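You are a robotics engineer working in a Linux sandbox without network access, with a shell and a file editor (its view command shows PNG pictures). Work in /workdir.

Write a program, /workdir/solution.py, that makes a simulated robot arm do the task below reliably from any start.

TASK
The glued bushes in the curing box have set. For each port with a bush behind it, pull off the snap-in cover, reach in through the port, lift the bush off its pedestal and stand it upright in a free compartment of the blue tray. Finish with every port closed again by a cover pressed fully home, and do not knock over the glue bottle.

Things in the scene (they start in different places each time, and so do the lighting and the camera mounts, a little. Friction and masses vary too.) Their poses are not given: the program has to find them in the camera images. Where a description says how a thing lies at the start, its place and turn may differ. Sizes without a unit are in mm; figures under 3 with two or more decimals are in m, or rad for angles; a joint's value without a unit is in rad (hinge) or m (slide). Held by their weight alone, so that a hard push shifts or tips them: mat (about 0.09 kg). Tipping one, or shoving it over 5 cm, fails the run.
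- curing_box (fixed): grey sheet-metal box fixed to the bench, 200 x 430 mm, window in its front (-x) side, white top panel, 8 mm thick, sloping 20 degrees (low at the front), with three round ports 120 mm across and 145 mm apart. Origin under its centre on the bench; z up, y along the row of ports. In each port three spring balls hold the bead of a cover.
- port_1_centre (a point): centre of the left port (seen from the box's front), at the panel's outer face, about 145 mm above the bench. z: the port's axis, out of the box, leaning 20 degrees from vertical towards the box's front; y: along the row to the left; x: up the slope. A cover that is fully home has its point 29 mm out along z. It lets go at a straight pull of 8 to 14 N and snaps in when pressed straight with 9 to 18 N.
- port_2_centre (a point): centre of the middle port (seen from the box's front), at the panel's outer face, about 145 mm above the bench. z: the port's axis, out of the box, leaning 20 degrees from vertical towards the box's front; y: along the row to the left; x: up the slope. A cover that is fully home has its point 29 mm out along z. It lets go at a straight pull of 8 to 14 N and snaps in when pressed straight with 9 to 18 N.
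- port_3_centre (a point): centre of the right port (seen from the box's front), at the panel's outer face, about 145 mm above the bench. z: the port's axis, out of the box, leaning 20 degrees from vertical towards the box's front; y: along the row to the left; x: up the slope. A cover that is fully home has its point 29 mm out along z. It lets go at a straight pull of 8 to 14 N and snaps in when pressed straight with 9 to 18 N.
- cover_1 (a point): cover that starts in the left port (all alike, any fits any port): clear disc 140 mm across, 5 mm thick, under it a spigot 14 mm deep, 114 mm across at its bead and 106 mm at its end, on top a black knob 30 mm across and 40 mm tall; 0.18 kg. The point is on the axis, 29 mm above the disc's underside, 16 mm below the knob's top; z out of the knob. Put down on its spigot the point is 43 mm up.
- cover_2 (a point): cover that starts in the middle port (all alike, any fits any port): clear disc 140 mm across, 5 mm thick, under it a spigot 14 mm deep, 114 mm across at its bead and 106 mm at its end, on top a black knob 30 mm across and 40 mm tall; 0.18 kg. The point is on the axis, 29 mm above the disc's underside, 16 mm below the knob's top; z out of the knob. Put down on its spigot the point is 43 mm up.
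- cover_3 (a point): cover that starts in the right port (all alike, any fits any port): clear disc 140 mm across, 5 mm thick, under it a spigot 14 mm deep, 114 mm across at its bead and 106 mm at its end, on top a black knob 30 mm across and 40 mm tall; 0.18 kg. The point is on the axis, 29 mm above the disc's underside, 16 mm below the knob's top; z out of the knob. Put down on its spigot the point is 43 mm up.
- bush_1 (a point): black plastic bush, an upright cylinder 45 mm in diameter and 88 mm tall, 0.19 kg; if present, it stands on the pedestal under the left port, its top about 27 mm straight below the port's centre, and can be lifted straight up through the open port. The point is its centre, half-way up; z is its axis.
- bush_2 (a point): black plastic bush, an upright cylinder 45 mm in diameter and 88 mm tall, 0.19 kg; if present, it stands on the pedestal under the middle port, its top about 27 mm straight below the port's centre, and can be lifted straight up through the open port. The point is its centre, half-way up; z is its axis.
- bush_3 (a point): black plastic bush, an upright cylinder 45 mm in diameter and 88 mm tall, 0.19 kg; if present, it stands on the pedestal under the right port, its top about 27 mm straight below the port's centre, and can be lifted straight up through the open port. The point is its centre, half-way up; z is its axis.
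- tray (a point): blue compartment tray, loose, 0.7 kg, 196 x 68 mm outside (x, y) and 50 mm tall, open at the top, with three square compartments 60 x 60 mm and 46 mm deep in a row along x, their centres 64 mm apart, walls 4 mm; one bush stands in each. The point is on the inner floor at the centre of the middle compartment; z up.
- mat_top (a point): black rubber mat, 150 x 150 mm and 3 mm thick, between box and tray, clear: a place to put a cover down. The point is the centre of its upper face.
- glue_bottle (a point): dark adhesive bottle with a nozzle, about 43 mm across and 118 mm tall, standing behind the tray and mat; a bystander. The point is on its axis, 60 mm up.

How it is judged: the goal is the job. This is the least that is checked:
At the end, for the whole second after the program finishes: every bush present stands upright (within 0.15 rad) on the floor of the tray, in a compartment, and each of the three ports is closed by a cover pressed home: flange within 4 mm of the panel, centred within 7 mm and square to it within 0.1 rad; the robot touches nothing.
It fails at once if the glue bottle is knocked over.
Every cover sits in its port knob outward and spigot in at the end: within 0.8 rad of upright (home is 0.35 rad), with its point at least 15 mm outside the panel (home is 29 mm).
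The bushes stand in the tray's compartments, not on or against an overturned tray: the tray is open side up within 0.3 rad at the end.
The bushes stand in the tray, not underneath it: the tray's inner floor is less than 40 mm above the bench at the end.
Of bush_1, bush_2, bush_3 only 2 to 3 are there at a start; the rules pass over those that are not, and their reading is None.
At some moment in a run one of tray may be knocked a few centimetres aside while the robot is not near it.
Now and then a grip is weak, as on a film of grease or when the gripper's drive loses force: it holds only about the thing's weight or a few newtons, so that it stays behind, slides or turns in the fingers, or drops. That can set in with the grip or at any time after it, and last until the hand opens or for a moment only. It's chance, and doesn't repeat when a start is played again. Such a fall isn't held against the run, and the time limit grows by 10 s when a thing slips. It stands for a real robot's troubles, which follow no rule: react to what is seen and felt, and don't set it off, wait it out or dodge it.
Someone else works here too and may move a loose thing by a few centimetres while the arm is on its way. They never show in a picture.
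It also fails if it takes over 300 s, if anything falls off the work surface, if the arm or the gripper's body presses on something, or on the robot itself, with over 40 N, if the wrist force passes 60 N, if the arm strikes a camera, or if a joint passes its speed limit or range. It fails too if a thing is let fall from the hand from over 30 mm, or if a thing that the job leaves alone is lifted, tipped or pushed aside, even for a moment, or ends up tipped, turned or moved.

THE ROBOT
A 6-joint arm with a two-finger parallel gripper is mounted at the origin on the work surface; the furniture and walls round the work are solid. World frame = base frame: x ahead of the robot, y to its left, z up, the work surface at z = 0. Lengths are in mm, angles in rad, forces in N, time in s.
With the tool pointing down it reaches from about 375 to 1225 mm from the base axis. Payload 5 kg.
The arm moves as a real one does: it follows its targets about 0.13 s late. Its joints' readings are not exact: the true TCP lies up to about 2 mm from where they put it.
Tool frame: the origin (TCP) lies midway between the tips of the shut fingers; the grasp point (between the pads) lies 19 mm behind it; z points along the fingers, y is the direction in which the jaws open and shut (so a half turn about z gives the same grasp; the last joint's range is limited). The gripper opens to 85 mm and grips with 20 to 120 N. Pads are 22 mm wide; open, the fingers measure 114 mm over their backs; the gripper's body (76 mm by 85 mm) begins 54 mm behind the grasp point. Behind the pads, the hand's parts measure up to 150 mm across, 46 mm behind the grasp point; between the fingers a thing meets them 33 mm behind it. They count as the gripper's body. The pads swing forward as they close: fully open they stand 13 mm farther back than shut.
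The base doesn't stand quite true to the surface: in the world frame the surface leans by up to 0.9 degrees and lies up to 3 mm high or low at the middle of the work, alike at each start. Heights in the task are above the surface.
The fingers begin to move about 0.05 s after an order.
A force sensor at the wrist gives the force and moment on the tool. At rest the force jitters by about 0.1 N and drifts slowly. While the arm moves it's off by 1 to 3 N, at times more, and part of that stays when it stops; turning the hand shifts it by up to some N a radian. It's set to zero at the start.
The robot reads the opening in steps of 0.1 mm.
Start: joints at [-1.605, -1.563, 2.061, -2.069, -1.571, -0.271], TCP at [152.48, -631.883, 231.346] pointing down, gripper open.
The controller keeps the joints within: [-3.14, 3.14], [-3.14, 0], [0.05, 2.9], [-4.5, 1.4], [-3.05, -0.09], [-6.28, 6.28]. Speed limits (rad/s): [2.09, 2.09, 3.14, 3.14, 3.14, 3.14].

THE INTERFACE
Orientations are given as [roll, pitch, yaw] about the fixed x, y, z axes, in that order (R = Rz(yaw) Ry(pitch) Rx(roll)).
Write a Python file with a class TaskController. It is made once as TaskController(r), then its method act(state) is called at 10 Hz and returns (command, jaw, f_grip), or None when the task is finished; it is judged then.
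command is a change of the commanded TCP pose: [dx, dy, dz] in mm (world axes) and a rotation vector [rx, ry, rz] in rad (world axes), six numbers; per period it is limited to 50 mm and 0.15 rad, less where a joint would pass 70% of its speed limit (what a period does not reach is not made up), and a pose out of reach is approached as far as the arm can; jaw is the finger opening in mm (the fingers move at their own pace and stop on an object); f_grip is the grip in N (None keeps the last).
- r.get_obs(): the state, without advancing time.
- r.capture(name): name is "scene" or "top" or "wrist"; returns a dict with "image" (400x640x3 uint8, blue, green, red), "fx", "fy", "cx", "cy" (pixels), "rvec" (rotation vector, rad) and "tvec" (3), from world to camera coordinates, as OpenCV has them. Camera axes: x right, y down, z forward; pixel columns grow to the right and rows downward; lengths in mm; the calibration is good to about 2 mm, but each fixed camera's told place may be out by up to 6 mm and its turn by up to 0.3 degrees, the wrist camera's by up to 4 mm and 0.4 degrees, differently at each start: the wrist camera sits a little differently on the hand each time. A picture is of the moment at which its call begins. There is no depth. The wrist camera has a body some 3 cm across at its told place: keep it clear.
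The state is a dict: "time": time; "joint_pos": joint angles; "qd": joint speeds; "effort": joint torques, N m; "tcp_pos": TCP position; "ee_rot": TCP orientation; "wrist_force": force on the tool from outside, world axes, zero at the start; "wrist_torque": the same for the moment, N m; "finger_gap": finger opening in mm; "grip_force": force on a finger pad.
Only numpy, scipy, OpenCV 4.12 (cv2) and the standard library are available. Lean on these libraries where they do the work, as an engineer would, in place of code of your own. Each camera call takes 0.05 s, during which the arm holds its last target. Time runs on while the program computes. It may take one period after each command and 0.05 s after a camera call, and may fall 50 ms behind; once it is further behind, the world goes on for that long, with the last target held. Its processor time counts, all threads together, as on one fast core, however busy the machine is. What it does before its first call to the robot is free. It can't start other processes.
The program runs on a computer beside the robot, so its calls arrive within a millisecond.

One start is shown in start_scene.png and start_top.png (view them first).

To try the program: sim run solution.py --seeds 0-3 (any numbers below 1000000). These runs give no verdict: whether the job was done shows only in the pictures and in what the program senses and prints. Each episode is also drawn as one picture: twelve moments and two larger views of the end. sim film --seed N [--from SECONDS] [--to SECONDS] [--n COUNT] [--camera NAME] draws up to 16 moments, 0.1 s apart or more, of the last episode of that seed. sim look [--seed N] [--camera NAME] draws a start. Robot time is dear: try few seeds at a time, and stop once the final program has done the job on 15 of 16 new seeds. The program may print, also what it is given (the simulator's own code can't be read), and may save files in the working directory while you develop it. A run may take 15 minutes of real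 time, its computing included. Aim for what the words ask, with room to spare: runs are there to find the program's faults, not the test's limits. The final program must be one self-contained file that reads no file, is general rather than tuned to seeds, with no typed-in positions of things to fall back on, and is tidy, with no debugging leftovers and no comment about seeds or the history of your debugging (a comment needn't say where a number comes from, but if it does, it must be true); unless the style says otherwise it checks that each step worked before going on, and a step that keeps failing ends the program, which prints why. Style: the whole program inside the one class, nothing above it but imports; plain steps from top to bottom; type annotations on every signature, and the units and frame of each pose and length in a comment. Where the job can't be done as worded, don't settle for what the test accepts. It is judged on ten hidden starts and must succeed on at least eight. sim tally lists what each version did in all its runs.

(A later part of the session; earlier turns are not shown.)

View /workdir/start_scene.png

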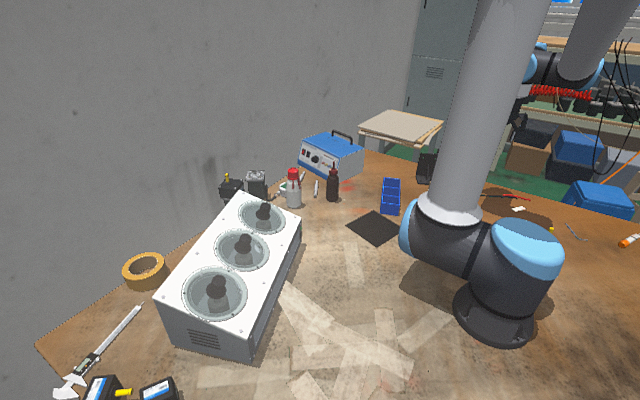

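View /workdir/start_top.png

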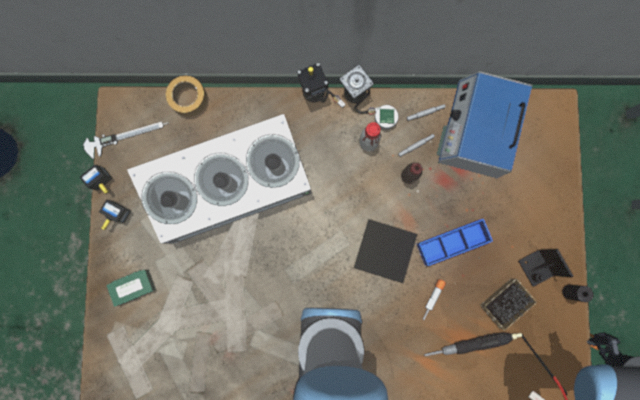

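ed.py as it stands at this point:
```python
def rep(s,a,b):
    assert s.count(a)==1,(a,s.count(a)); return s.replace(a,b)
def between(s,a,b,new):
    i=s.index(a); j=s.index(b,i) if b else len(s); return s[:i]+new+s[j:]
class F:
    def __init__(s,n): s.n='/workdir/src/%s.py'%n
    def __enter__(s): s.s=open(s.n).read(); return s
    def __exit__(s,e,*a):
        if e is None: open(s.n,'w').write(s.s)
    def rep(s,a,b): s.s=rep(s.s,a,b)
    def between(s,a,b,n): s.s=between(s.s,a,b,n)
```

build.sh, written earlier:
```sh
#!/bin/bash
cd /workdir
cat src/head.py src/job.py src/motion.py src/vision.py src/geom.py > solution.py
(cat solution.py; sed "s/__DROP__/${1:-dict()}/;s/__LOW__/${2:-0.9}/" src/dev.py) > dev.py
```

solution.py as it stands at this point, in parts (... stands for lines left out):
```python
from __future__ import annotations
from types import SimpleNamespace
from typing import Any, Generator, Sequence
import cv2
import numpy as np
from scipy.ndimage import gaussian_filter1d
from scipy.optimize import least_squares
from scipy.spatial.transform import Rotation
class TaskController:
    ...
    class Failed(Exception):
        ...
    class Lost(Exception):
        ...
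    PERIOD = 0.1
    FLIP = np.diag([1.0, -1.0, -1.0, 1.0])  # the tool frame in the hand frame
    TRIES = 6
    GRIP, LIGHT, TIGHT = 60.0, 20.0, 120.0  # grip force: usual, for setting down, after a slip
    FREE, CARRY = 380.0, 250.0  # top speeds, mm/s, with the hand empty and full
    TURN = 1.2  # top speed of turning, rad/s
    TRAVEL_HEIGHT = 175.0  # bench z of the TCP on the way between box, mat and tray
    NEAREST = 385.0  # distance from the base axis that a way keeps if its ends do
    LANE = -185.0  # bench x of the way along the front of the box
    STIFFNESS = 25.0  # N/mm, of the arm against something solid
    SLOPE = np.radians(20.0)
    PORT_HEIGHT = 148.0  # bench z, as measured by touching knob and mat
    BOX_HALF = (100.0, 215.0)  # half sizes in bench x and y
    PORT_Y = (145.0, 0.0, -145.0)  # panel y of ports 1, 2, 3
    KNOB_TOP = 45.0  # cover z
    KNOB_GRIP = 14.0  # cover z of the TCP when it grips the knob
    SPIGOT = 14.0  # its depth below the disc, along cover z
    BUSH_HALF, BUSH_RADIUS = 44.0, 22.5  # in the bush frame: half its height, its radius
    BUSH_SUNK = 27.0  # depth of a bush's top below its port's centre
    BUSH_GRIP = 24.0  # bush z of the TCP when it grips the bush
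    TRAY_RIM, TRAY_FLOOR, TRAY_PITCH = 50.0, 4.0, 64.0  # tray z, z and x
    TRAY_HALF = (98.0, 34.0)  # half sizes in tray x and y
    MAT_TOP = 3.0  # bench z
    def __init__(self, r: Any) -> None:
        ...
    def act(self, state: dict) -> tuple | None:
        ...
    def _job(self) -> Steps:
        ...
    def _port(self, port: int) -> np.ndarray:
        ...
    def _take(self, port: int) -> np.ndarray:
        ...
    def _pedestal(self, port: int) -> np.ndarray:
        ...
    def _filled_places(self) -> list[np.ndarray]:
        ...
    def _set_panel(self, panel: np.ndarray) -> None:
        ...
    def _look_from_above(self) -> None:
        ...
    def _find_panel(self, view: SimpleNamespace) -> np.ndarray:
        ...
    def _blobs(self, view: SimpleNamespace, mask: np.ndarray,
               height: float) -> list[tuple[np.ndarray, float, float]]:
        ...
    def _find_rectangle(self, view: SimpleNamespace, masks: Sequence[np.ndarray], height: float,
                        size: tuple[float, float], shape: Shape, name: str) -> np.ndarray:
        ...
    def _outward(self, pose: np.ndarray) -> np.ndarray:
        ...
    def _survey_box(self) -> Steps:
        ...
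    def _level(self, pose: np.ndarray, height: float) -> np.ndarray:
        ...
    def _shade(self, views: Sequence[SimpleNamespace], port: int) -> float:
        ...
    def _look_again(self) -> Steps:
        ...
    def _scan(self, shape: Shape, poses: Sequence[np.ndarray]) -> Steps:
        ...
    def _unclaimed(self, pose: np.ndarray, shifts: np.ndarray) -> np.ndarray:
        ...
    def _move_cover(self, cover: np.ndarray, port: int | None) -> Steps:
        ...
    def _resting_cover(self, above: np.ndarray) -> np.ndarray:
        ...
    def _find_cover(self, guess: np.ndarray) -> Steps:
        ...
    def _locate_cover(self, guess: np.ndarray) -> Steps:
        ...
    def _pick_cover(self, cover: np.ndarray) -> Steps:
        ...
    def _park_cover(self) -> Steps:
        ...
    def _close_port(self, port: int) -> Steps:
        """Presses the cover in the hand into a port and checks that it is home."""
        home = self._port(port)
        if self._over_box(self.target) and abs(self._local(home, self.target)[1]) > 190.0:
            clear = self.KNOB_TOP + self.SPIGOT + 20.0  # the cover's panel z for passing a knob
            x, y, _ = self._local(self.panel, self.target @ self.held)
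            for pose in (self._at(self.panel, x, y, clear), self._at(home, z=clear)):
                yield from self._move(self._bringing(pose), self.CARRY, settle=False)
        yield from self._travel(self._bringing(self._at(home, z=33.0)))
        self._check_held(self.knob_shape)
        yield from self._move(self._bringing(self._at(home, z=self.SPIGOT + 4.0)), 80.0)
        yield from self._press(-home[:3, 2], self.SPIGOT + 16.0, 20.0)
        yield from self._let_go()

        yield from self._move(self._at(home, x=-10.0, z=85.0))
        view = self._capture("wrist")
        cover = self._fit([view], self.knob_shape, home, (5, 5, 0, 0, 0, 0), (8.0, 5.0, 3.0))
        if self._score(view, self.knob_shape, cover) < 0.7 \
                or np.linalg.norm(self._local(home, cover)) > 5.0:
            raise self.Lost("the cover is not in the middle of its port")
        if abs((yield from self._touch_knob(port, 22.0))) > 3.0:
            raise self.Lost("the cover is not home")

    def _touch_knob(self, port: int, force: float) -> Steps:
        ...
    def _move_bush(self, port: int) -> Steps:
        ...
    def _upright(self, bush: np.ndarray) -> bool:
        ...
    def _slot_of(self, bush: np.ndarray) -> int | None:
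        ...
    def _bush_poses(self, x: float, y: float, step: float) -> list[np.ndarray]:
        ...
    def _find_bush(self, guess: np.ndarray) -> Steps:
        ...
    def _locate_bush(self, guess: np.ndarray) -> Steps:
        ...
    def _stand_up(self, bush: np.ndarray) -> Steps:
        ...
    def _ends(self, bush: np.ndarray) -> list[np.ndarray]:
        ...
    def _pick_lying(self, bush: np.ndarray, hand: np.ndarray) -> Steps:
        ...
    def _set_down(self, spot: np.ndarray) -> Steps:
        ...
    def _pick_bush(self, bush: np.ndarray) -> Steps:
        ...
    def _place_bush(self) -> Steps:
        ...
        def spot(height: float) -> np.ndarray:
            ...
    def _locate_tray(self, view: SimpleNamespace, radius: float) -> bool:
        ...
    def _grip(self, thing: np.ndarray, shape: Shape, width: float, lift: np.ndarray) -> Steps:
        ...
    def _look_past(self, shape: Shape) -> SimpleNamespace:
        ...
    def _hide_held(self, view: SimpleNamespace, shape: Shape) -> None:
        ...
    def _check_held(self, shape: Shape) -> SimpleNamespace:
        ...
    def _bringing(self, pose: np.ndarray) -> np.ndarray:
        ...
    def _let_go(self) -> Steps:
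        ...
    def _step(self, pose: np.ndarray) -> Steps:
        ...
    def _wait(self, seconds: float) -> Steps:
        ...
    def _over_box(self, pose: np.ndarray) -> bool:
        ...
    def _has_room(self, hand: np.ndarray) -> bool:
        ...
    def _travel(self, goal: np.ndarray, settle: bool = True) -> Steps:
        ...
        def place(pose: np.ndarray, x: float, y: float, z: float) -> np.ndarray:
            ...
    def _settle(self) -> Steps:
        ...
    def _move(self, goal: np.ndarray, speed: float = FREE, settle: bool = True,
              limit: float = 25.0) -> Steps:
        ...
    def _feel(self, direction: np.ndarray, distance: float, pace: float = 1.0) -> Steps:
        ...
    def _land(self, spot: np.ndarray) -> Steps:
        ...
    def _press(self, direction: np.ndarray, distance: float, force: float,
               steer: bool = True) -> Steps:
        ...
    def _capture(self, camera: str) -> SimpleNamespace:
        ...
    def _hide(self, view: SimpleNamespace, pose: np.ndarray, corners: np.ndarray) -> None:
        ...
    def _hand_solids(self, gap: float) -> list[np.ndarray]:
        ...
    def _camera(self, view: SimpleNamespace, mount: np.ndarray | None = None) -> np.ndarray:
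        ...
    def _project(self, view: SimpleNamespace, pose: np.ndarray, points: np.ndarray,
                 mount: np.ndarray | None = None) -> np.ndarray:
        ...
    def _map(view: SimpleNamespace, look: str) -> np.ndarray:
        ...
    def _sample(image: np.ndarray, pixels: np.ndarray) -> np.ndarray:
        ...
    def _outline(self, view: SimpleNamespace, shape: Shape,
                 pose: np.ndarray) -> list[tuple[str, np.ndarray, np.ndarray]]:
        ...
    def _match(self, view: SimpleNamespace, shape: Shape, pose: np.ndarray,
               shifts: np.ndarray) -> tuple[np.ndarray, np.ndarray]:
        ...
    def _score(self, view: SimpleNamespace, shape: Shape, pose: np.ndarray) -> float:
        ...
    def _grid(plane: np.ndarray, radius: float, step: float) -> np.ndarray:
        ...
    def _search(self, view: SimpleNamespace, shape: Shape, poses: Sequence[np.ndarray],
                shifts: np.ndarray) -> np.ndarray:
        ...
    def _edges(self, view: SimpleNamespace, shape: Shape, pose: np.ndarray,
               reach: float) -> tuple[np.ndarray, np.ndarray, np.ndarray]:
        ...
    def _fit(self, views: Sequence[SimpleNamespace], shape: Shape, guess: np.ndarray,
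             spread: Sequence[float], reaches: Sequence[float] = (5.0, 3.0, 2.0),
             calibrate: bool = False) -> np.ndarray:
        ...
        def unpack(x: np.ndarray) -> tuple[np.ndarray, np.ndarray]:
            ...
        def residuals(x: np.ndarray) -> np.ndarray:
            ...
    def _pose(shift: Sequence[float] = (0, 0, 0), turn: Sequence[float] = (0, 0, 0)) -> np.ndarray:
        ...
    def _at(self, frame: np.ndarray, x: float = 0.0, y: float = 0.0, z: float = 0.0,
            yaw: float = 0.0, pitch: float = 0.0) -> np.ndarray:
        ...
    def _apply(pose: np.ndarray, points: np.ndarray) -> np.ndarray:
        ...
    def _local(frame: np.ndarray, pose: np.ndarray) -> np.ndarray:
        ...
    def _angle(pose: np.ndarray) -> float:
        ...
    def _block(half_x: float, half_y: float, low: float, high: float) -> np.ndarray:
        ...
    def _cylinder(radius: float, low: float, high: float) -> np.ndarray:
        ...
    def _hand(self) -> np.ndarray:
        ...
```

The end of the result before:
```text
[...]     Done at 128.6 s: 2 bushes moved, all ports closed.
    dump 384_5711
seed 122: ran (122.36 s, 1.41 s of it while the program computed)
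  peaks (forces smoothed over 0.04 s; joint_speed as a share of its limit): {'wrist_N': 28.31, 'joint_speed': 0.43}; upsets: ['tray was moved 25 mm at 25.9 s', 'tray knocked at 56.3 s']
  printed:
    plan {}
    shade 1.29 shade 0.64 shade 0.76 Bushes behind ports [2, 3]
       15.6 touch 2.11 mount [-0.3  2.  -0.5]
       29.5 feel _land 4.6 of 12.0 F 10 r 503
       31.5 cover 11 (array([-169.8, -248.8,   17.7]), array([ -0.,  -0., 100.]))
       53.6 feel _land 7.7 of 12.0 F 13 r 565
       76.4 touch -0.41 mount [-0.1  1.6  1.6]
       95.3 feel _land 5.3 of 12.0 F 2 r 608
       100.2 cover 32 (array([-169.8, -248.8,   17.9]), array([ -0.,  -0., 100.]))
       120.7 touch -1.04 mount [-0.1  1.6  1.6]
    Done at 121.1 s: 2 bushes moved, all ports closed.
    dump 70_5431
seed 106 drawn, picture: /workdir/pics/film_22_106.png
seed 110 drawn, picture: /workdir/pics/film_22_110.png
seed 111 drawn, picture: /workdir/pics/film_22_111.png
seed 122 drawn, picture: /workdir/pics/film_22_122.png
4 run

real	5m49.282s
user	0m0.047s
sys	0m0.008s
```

```bash
cd /workdir; python3 - <<'E'
from ed import *
with F('job') as f:
    f.rep('''        yield from self._move(self._bringing(self._at(home, z=self.SPIGOT + 4.0)), 80.0)
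        yield from self._press(-home[:3, 2], self.SPIGOT + 16.0, 20.0)
''','''        start = 33.0 if self.force == self.TIGHT else 18.0  # port z; after a slip, feel all the way
        yield from self._move(self._bringing(self._at(home, z=start)), 80.0)
        yield from self._press(-home[:3, 2], start + 12.0, 20.0)
''')
E
./build.sh; awk 'length>100{print FILENAME":"FNR": "$0}' src/{head,job,motion,vision,geom}.py; sed -n '/def _stand_up/,/---- vision/p' solution.py
```

```text
src/job.py:63:             drawing = np.select([radius < 20, radius < 66, (abs(across) < 100) & (abs(along) < 215)],
src/job.py:132:                                   (8, 8, 0, 0.02, 0.02, 0.03), (8.0, 5.0, 3.0, 2.0), calibrate=True))
src/job.py:212:         """The shifts (world axes) that keep `pose` off settled covers' knobs and finished bushes."""
src/job.py:220:         """Takes the cover near the pose `cover` to a port, or for None to the mat; returns its pose."""
src/job.py:348:         """Presses on a knob with shut fingers; returns how far it stands above home, along port z."""
src/job.py:450:             return self._at(self.bench, x, y, self.BUSH_RADIUS, np.arctan2(axis[1], axis[0]), -np.pi / 2)
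src/job.py:454:         """Stands a lying bush upright in front of the box, or at least lays it there; returns where.
src/job.py:463:         # Each grip: its place along the bush, the hand's lean from the bush's axis, its roll about it.
src/job.py:468:             grip = self._at(self._pose((0, 0, along), (0, 0, roll)), pitch=lean) @ self._pose((0, 0, -11.0))
src/job.py:510:             bush = next((turn for turn in turns if self._has_room(self._at(turn, z=self.BUSH_GRIP))), bush)
src/job.py:554:         bush = self._search(view, self.bush_shape, [spot(standing)], self._grid(self.tray, 10.0, 1.0))
src/job.py:565:             self._hide(view, self._at(tray, x=slot * self.TRAY_PITCH), self._cylinder(27.0, 50.0, 95.0))
src/motion.py:30:                                               for block in self._hand_solids(58.0) + [wrist, camera]]))
    def _stand_up(self, bush: np.ndarray) -> Steps:
        """Stands a lying bush upright in front of the box, or at least lays it there; returns where.

        The hand grips it leaning 45 degrees one way and sets it down leaning 45 degrees the other.
        Where there is no room to lean, the bush is only carried to where there is.
        """
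        place = self._at(self.bench, self.LANE - 5.0, 50.0)
        headings = (np.pi / 2, -np.pi / 2)
        standing = [self._at(place, z=self.BUSH_HALF, yaw=yaw) for yaw in headings]
        lying = [self._at(place, z=self.BUSH_RADIUS, yaw=yaw, pitch=-np.pi / 2) for yaw in headings]
        # Each grip: its place along the bush, the hand's lean from the bush's axis, its roll about it.
        grips = [(15.0, np.pi / 4, 0.0, standing)]
        grips += [(along, np.pi / 2 + lean, roll, lying) for roll in (0.0, 0.3, -0.3)
                  for lean in (0.0, -0.35, 0.35) for along in (0.0, -28.0, 28.0)]
        for along, lean, roll, spots in grips:
            grip = self._at(self._pose((0, 0, along), (0, 0, roll)), pitch=lean) @ self._pose((0, 0, -11.0))
            for end in self._ends(bush):
                spot = spots[np.argmin([self._angle(np.linalg.inv(end) @ s) for s in spots])]
                if self._has_room(end @ grip) and self._has_room(spot @ grip):
                    yield from self._pick_lying(end, end @ grip)
                    yield from self._set_down(spot)
                    return spot
        raise self.Failed("the bush lies where the hand has no room to grip it")

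    def _ends(self, bush: np.ndarray) -> list[np.ndarray]:
        """The two poses of a lying bush that have x upward."""
        axis = bush[:3, 2]
        across = np.cross(axis, self.bench[:3, 2])
        across /= np.linalg.norm(across)
        end = bush.copy()
        end[:3, :3] = np.c_[np.cross(across, axis), across, axis]
        return [end, end @ self.FLIP]

    def _pick_lying(self, bush: np.ndarray, hand: np.ndarray) -> Steps:
        """Grips a lying bush with the hand at the pose `hand` and lifts it."""
        up = self.bench[:3, 2]
        self.jaw = 58.0
        yield from self._travel(self._pose(160.0 * up) @ hand, settle=False)
        yield from self._move(self._pose(40.0 * up) @ hand, 150.0)
        yield from self._feel(-up, 40.0)
        if (self._hand() - hand)[:3, 3] @ up > 8.0:
            raise self.Lost("there is no room for the fingers beside the bush")
        yield from self._grip(bush, self.bush_shape, 2 * self.BUSH_RADIUS, 8.0 * up)
        yield from self._move(self._pose(90.0 * up) @ self.target, self.CARRY, settle=False)

    def _set_down(self, spot: np.ndarray) -> Steps:
        """Puts the bush in the hand on the bench, at the pose `spot`."""
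        up = self.bench[:3, 2]
        yield from self._travel(self._bringing(self._pose(70.0 * up) @ spot), settle=False)
        yield from self._land(spot)
        yield from self._let_go()

    def _pick_bush(self, bush: np.ndarray) -> Steps:
        """Grips an upright bush by its top and lifts it clear."""
        self.jaw = 54.0
        if not self._over_box(bush):
            turns = [self._at(bush, yaw=yaw) for yaw in (0.0, np.pi / 2, -np.pi / 2, np.pi)]
            bush = next((turn for turn in turns if self._has_room(self._at(turn, z=self.BUSH_GRIP))), bush)
        yield from self._move(self._at(bush, z=90.0), settle=False)
        yield from self._move(self._at(bush, z=self.BUSH_HALF + 1.0), 100.0)
        yield from self._feel(-bush[:3, 2], self.BUSH_HALF + 1.0 - self.BUSH_GRIP)
        if self._local(bush, self._hand())[2] > self.BUSH_GRIP + 8.0:
            raise self.Lost("the fingers ran into something on the way to the bush")
        yield from self._grip(bush, self.bush_shape, 2 * self.BUSH_RADIUS, 7.0 * bush[:3, 2])
        yield from self._move(self._at(self.target, z=111.0), 200.0, settle=False)

    def _place_bush(self) -> Steps:
        """Stands the bush in the hand in a free compartment and checks it."""
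        slot = next(slot for slot in (0, 1, -1) if slot not in self.filled)
        # The hand is turned so that the camera looks past the bush at the nearer end of the tray.
        yaw = np.pi if slot < 0 else 0.0
        standing = self.TRAY_FLOOR + self.BUSH_HALF  # this and the next two: the bush's tray z
        over_bushes = standing + 2 * self.BUSH_HALF + 22.0
        over_rim = self.TRAY_RIM + self.BUSH_HALF + 10.0

        def spot(height: float) -> np.ndarray:
            return self._at(self.tray, x=slot * self.TRAY_PITCH, z=height, yaw=yaw)

        for _ in range(self.TRIES):
            yield from self._travel(self._bringing(self._at(self.tray, z=over_bushes, yaw=yaw)))
            if not self._locate_tray(self._check_held(self.bush_shape), 70.0):
                yield from self._look_again()
                continue
            for height in (over_bushes, over_rim):
                yield from self._move(self._bringing(spot(height)), 150.0)
                if not self._locate_tray(self._look_past(self.bush_shape), 6.0):
                    break
            else:
                yield from self._move(self._bringing(spot(over_rim)), 60.0, settle=False)
                if not (yield from self._feel(-self.tray[:3, 2], 18.0, 0.7)):
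                    break
            print(f"{self.state['time']:.1f} s: the tray is not where it was seen")
            rise = over_bushes - self._local(self.tray, self.target @ self.held)[2]
            yield from self._move(self._at(self.target, z=rise), 150.0, settle=False)
        else:
            raise self.Failed("the bush could not be brought into its compartment")
        yield from self._land(spot(standing))
        yield from self._let_go()

        yield from self._move(self._at(spot(160.0), x=-25.0))
        view = self._capture("wrist")
        bush = self._search(view, self.bush_shape, [spot(standing)], self._grid(self.tray, 10.0, 1.0))
        if self._score(view, self.bush_shape, bush) < 0.6:
            raise self.Lost("the bush does not stand in its compartment")
        self.filled.append(slot)

    def _locate_tray(self, view: SimpleNamespace, radius: float) -> bool:
        """Updates the tray's pose if the picture shows it within `radius` of where it was."""
        turns = np.arange(-(radius // 10), radius // 10 + 1) * 0.06
        tray = self._search(view, self.tray_shape, [self._at(self.tray, yaw=a) for a in turns],
                            self._grid(self.bench, radius, max(1.0, radius / 24.0)))
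        for slot in self.filled:
            self._hide(view, self._at(tray, x=slot * self.TRAY_PITCH), self._cylinder(27.0, 50.0, 95.0))
        tray = self._fit([view], self.tray_shape, tray, (4, 4, 0, 0, 0, 0.04))
        if self._score(view, self.tray_shape, tray) < 0.7:
            return False
        self.tray = tray
        return True

    # ------------------------------------------------------------------ the hand

    def _grip(self, thing: np.ndarray, shape: Shape, width: float, lift: np.ndarray) -> Steps:
        """Grips the thing at the pose `thing` and tries the grip with a small `lift` (world axes).

        If the grip weakens or the thing slides meanwhile, it is put back to be gripped afresh.
        """
        self.jaw, self.force = 0.0, self.GRIP
        yield from self._wait(0.5)
        self.width = self.state["finger_gap"]
        if abs(self.width - width) > 5.0:
            raise self.Lost("the fingers missed their grip")
        view = self._capture("wrist")
        expected = np.linalg.inv(view.hand) @ thing
        in_hand = [(look, self._apply(expected, corners)) for look, corners in shape]
        shifted = self._fit([view], in_hand, view.hand, (2, 2, 0, 0, 0, 0), (8.0, 5.0, 3.0))
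        self.held = np.linalg.inv(view.hand) @ shifted @ expected
        yield from self._move(self._pose(lift) @ self.target, 25.0)
        self._check_held(shape)
        if self.force > self.GRIP:
            yield from self._feel(-lift / np.linalg.norm(lift), np.linalg.norm(lift) - 2.0, 0.7)
            raise self.Lost("the grip is weak")

    def _look_past(self, shape: Shape) -> SimpleNamespace:
        """A wrist picture with the thing in the hand left out."""
        view = self._capture("wrist")
        self._hide_held(view, shape)
        return view

    def _hide_held(self, view: SimpleNamespace, shape: Shape) -> None:
        for _, corners in shape:
            self._hide(view, view.hand @ self.held, 1.1 * corners)

    def _check_held(self, shape: Shape) -> SimpleNamespace:
        """Measures anew how the thing sits in the fingers if it has shifted there, and tightens.

        Returns the wrist picture with the thing left out.
        """
        view = self._capture("wrist")
        before = self._score(view, shape, view.hand @ self.held)
        if before < 0.85:
            pads = self._pose((0, 0, 14.0))
            poses = [view.hand @ self._at(pads, pitch=a) @ np.linalg.inv(pads) @ self.held
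                     for a in np.arange(-0.4, 0.41, 0.08)]
            slides = np.array([(0.3 * x * z, 0.0, -z) for z in np.arange(0.0, 27.0, 1.5)
                               for x in (-1, 0, 1)]) @ view.hand[:3, :3].T
            pose = self._search(view, shape, poses, slides)
            pose = self._fit([view], shape, pose, (1, 0, 2, 0, 0.03, 0), (3.0, 2.0))
            if self._score(view, shape, pose) > max(before + 0.2, 0.65):
                self.held = np.linalg.inv(view.hand) @ pose
                self.force = self.TIGHT
        self._hide_held(view, shape)
        return view

    def _bringing(self, pose: np.ndarray) -> np.ndarray:
        """The hand pose that brings the thing in the hand to `pose`."""
        return pose @ np.linalg.inv(self.held)

    def _let_go(self) -> Steps:
        """Opens the fingers and draws the hand back."""
        self.held, self.jaw, self.force = None, 54.0, self.GRIP
        yield from self._wait(0.4)
        yield from self._move(self._at(self.target, z=45.0), 150.0, settle=False)

    # ------------------------------------------------------------------ motion

    def _step(self, pose: np.ndarray) -> Steps:
        """One period towards the hand pose `pose`."""
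        turn = Rotation.from_matrix(pose[:3, :3] @ self.target[:3, :3].T).as_rotvec()
        command = np.r_[pose[:3, 3] - self.target[:3, 3], turn]
        self.target = pose
        yield command, self.jaw, self.force
        if self.held is not None:
            if self.state["finger_gap"] < self.width - 3.0:
                self.held = None
                raise self.Lost("the fingers lost what they held")
            if self.state["grip_force"] < 0.7 * min(self.force, self.GRIP):
                self.force = self.TIGHT

    def _wait(self, seconds: float) -> Steps:
        for _ in range(round(seconds / self.PERIOD)):
            yield from self._step(self.target)

    def _over_box(self, pose: np.ndarray) -> bool:
        x, y, _ = self._local(self.bench, pose)
        return bool(abs(x) < self.BOX_HALF[0] and abs(y) < self.BOX_HALF[1])

    def _has_room(self, hand: np.ndarray) -> bool:
        """Whether gripper, camera and wrist keep clear of box, knobs and tray at this hand pose."""
        wrist = self._block(42.0, 46.0, 70.0, 330.0)  # this and the camera: in the hand frame
        camera = self._block(24.0, 24.0, 120.0, 168.0) + (81.0, 0.0, 0.0)
        grid = np.mgrid[0:1:6j, 0:1:6j, 0:1:12j].reshape(3, -1).T
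        points = self._apply(hand, np.vstack([block.min(axis=0) + grid * np.ptp(block, axis=0)
                                              for block in self._hand_solids(58.0) + [wrist, camera]]))
        slope = self._apply(np.linalg.inv(self.bench), points)[:, 0] * np.tan(self.SLOPE)
        # Each obstacle: a frame and, in that frame, its half sizes in x and y and its top.
        obstacles = [(self.bench, *np.add(self.BOX_HALF, 5.0), self.PORT_HEIGHT + slope + 5.0),
                     (self.tray, *np.add(self.TRAY_HALF, 2.0), self.TRAY_RIM)]
        obstacles += [(place, 25.0, 25.0, 96.0) for place in self._filled_places()]
        obstacles += [(cover, 20.0, 20.0, self.KNOB_TOP + 5.0) for cover in self.settled]
        for frame, half_x, half_y, top in obstacles:
            x, y, z = self._apply(np.linalg.inv(frame), points).T
            if np.any((abs(x) < half_x) & (abs(y) < half_y) & (z < top)):
                return False
        return all(np.hypot(*pose[:2, 3]) > 310.0 for pose in (hand, self._at(hand, z=310.0)))

    def _travel(self, goal: np.ndarray, settle: bool = True) -> Steps:
        """Goes to a hand pose; the box is left and reached by its front, away from the bottle."""
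        speed = self.FREE if self.held is None else self.CARRY
        start, end = self._local(self.bench, self.target), self._local(self.bench, goal)
        leaves, reaches = self._over_box(self.target), self._over_box(goal)

        def place(pose: np.ndarray, x: float, y: float, z: float) -> np.ndarray:
            """The pose moved to bench x, y, z, but no lower than the travelling height."""
            moved = pose.copy()
            moved[:3, 3] = self._apply(self.bench, np.array([x, y, max(z, self.TRAVEL_HEIGHT)]))
            return moved

        route = []
        if not (leaves and reaches) and np.linalg.norm((end - start)[:2]) > 45.0:
            route.append(place(self.target, *start))
            if leaves:
                route.append(place(self.target, self.LANE, start[1], start[2]))
            if reaches:
                route.append(place(goal, self.LANE, end[1], end[2]))
            route.append(place(goal, *end))
        for pose in route + [goal]:
            yield from self._move(pose, speed, settle=False)
        if settle:
            yield from self._settle()

    def _settle(self) -> Steps:
        """Waits for the arm to arrive, and makes up what the controller cut from the commands."""
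        goal = self.target
        for _ in range(3):
            yield from self._wait(0.4)
            miss = np.linalg.inv(goal) @ self._hand()
            if np.linalg.norm(miss[:3, 3]) < 1.0 and self._angle(miss) < 0.005:
                return
            yield from self._wait(0.3)
            self.target = self._hand()
            yield from self._move(goal, 80.0, settle=False)
        raise self.Failed("the arm does not reach its target")

    def _move(self, goal: np.ndarray, speed: float = FREE, settle: bool = True,
              limit: float = 25.0) -> Steps:
        """Goes straight to a hand pose at up to `speed` mm/s; backs off at a force over `limit`."""
        start, force = self.target, self.state["wrist_force"]
        shift = goal[:3, 3] - start[:3, 3]
        turn = Rotation.from_matrix(goal[:3, :3] @ start[:3, :3].T).as_rotvec()
        # Long turns go the way that keeps the last joint within its range.
        wrist = self.state["joint_pos"][5]
        if np.linalg.norm(turn) > 2.0 and abs(wrist - turn[2]) > 4.2:
            turn *= 1.0 - 2 * np.pi / np.linalg.norm(turn)
        distance, angle = np.linalg.norm(shift), np.linalg.norm(turn)
        seconds = max(1.5 * distance / speed, 1.5 * angle / self.TURN,
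                      np.sqrt(1.5 * distance / speed))
        count = int(np.ceil(seconds / self.PERIOD)) if distance + 100.0 * angle > 0.05 else 0
        nearest = min(self.NEAREST, np.hypot(*start[:2, 3]), np.hypot(*goal[:2, 3]))
        for i in range(1, count + 1):
            share = (i / count) ** 2 * (3.0 - 2.0 * i / count)
            pose = self._pose(turn=share * turn) @ start
            pose[:3, 3] = start[:3, 3] + share * shift
            pose[:2, 3] *= max(1.0, nearest / np.hypot(*pose[:2, 3]))
            yield from self._step(pose)
            if np.linalg.norm(self.state["wrist_force"] - force) > limit:
                yield from self._step(self._pose(-3.0 * shift / (distance + 1e-9)) @ self._hand())
                raise self.Failed("the hand ran into something")
        if settle:
            yield from self._settle()

    def _feel(self, direction: np.ndarray, distance: float, pace: float = 1.0) -> Steps:
        """Creeps along a world direction for `distance`; stops and returns True at a touch."""
        start, force = self.target, self.state["wrist_force"]
        # The nearer the hand is to the base, the harder a touch and the smaller the step.
        step = pace * np.clip(1.2 * (np.hypot(*start[:2, 3]) / 600.0) ** 2.5, 0.4, 1.2)
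        for travelled in np.r_[np.arange(step, distance, step), distance, distance]:
            yield from self._step(self._pose(travelled * direction) @ start)
            if (force - self.state["wrist_force"]) @ direction > 3.5:
                reached = (self._hand()[:3, 3] - start[:3, 3]) @ direction
                yield from self._step(self._pose((reached - 0.4) * direction) @ start)
                return True
        return False

    def _land(self, spot: np.ndarray) -> Steps:
        """Lowers the thing in the hand onto its support, on which it is to have the pose `spot`.

        The light grip lets it slide in the fingers rather than strike hard.
        """
        up = self.bench[:3, 2]
        if self.force == self.GRIP:
            self.force = self.LIGHT
        yield from self._move(self._bringing(self._pose(6.0 * up) @ spot), 60.0)
        yield from self._feel(-up, 12.0, 0.4)

    def _press(self, direction: np.ndarray, distance: float, force: float,
               steer: bool = True) -> Steps:
        """Presses along a world direction with `force`, for at most `distance`.

        With `steer` the hand gives way to side forces.
        """
        start, rest, steady = self.target, self.state["wrist_force"], 0
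        while steady < 3 and (self.target - start)[:3, 3] @ direction < distance:
            felt = self.state["wrist_force"] - rest
            push = -felt @ direction
            steady = steady + 1 if push > 0.85 * force else 0
            shift = direction * np.clip(0.5 * (force - push) / self.STIFFNESS, -0.5, 0.6)
            if push < 2.0:
                shift = direction * 0.6
            side = felt + push * direction
            if steer and np.linalg.norm(side) > 2.0:
                shift += np.clip(0.03 * side, -0.3, 0.3)
            yield from self._step(self._pose(shift) @ self.target)

    # ------------------------------------------------------------------ vision
```

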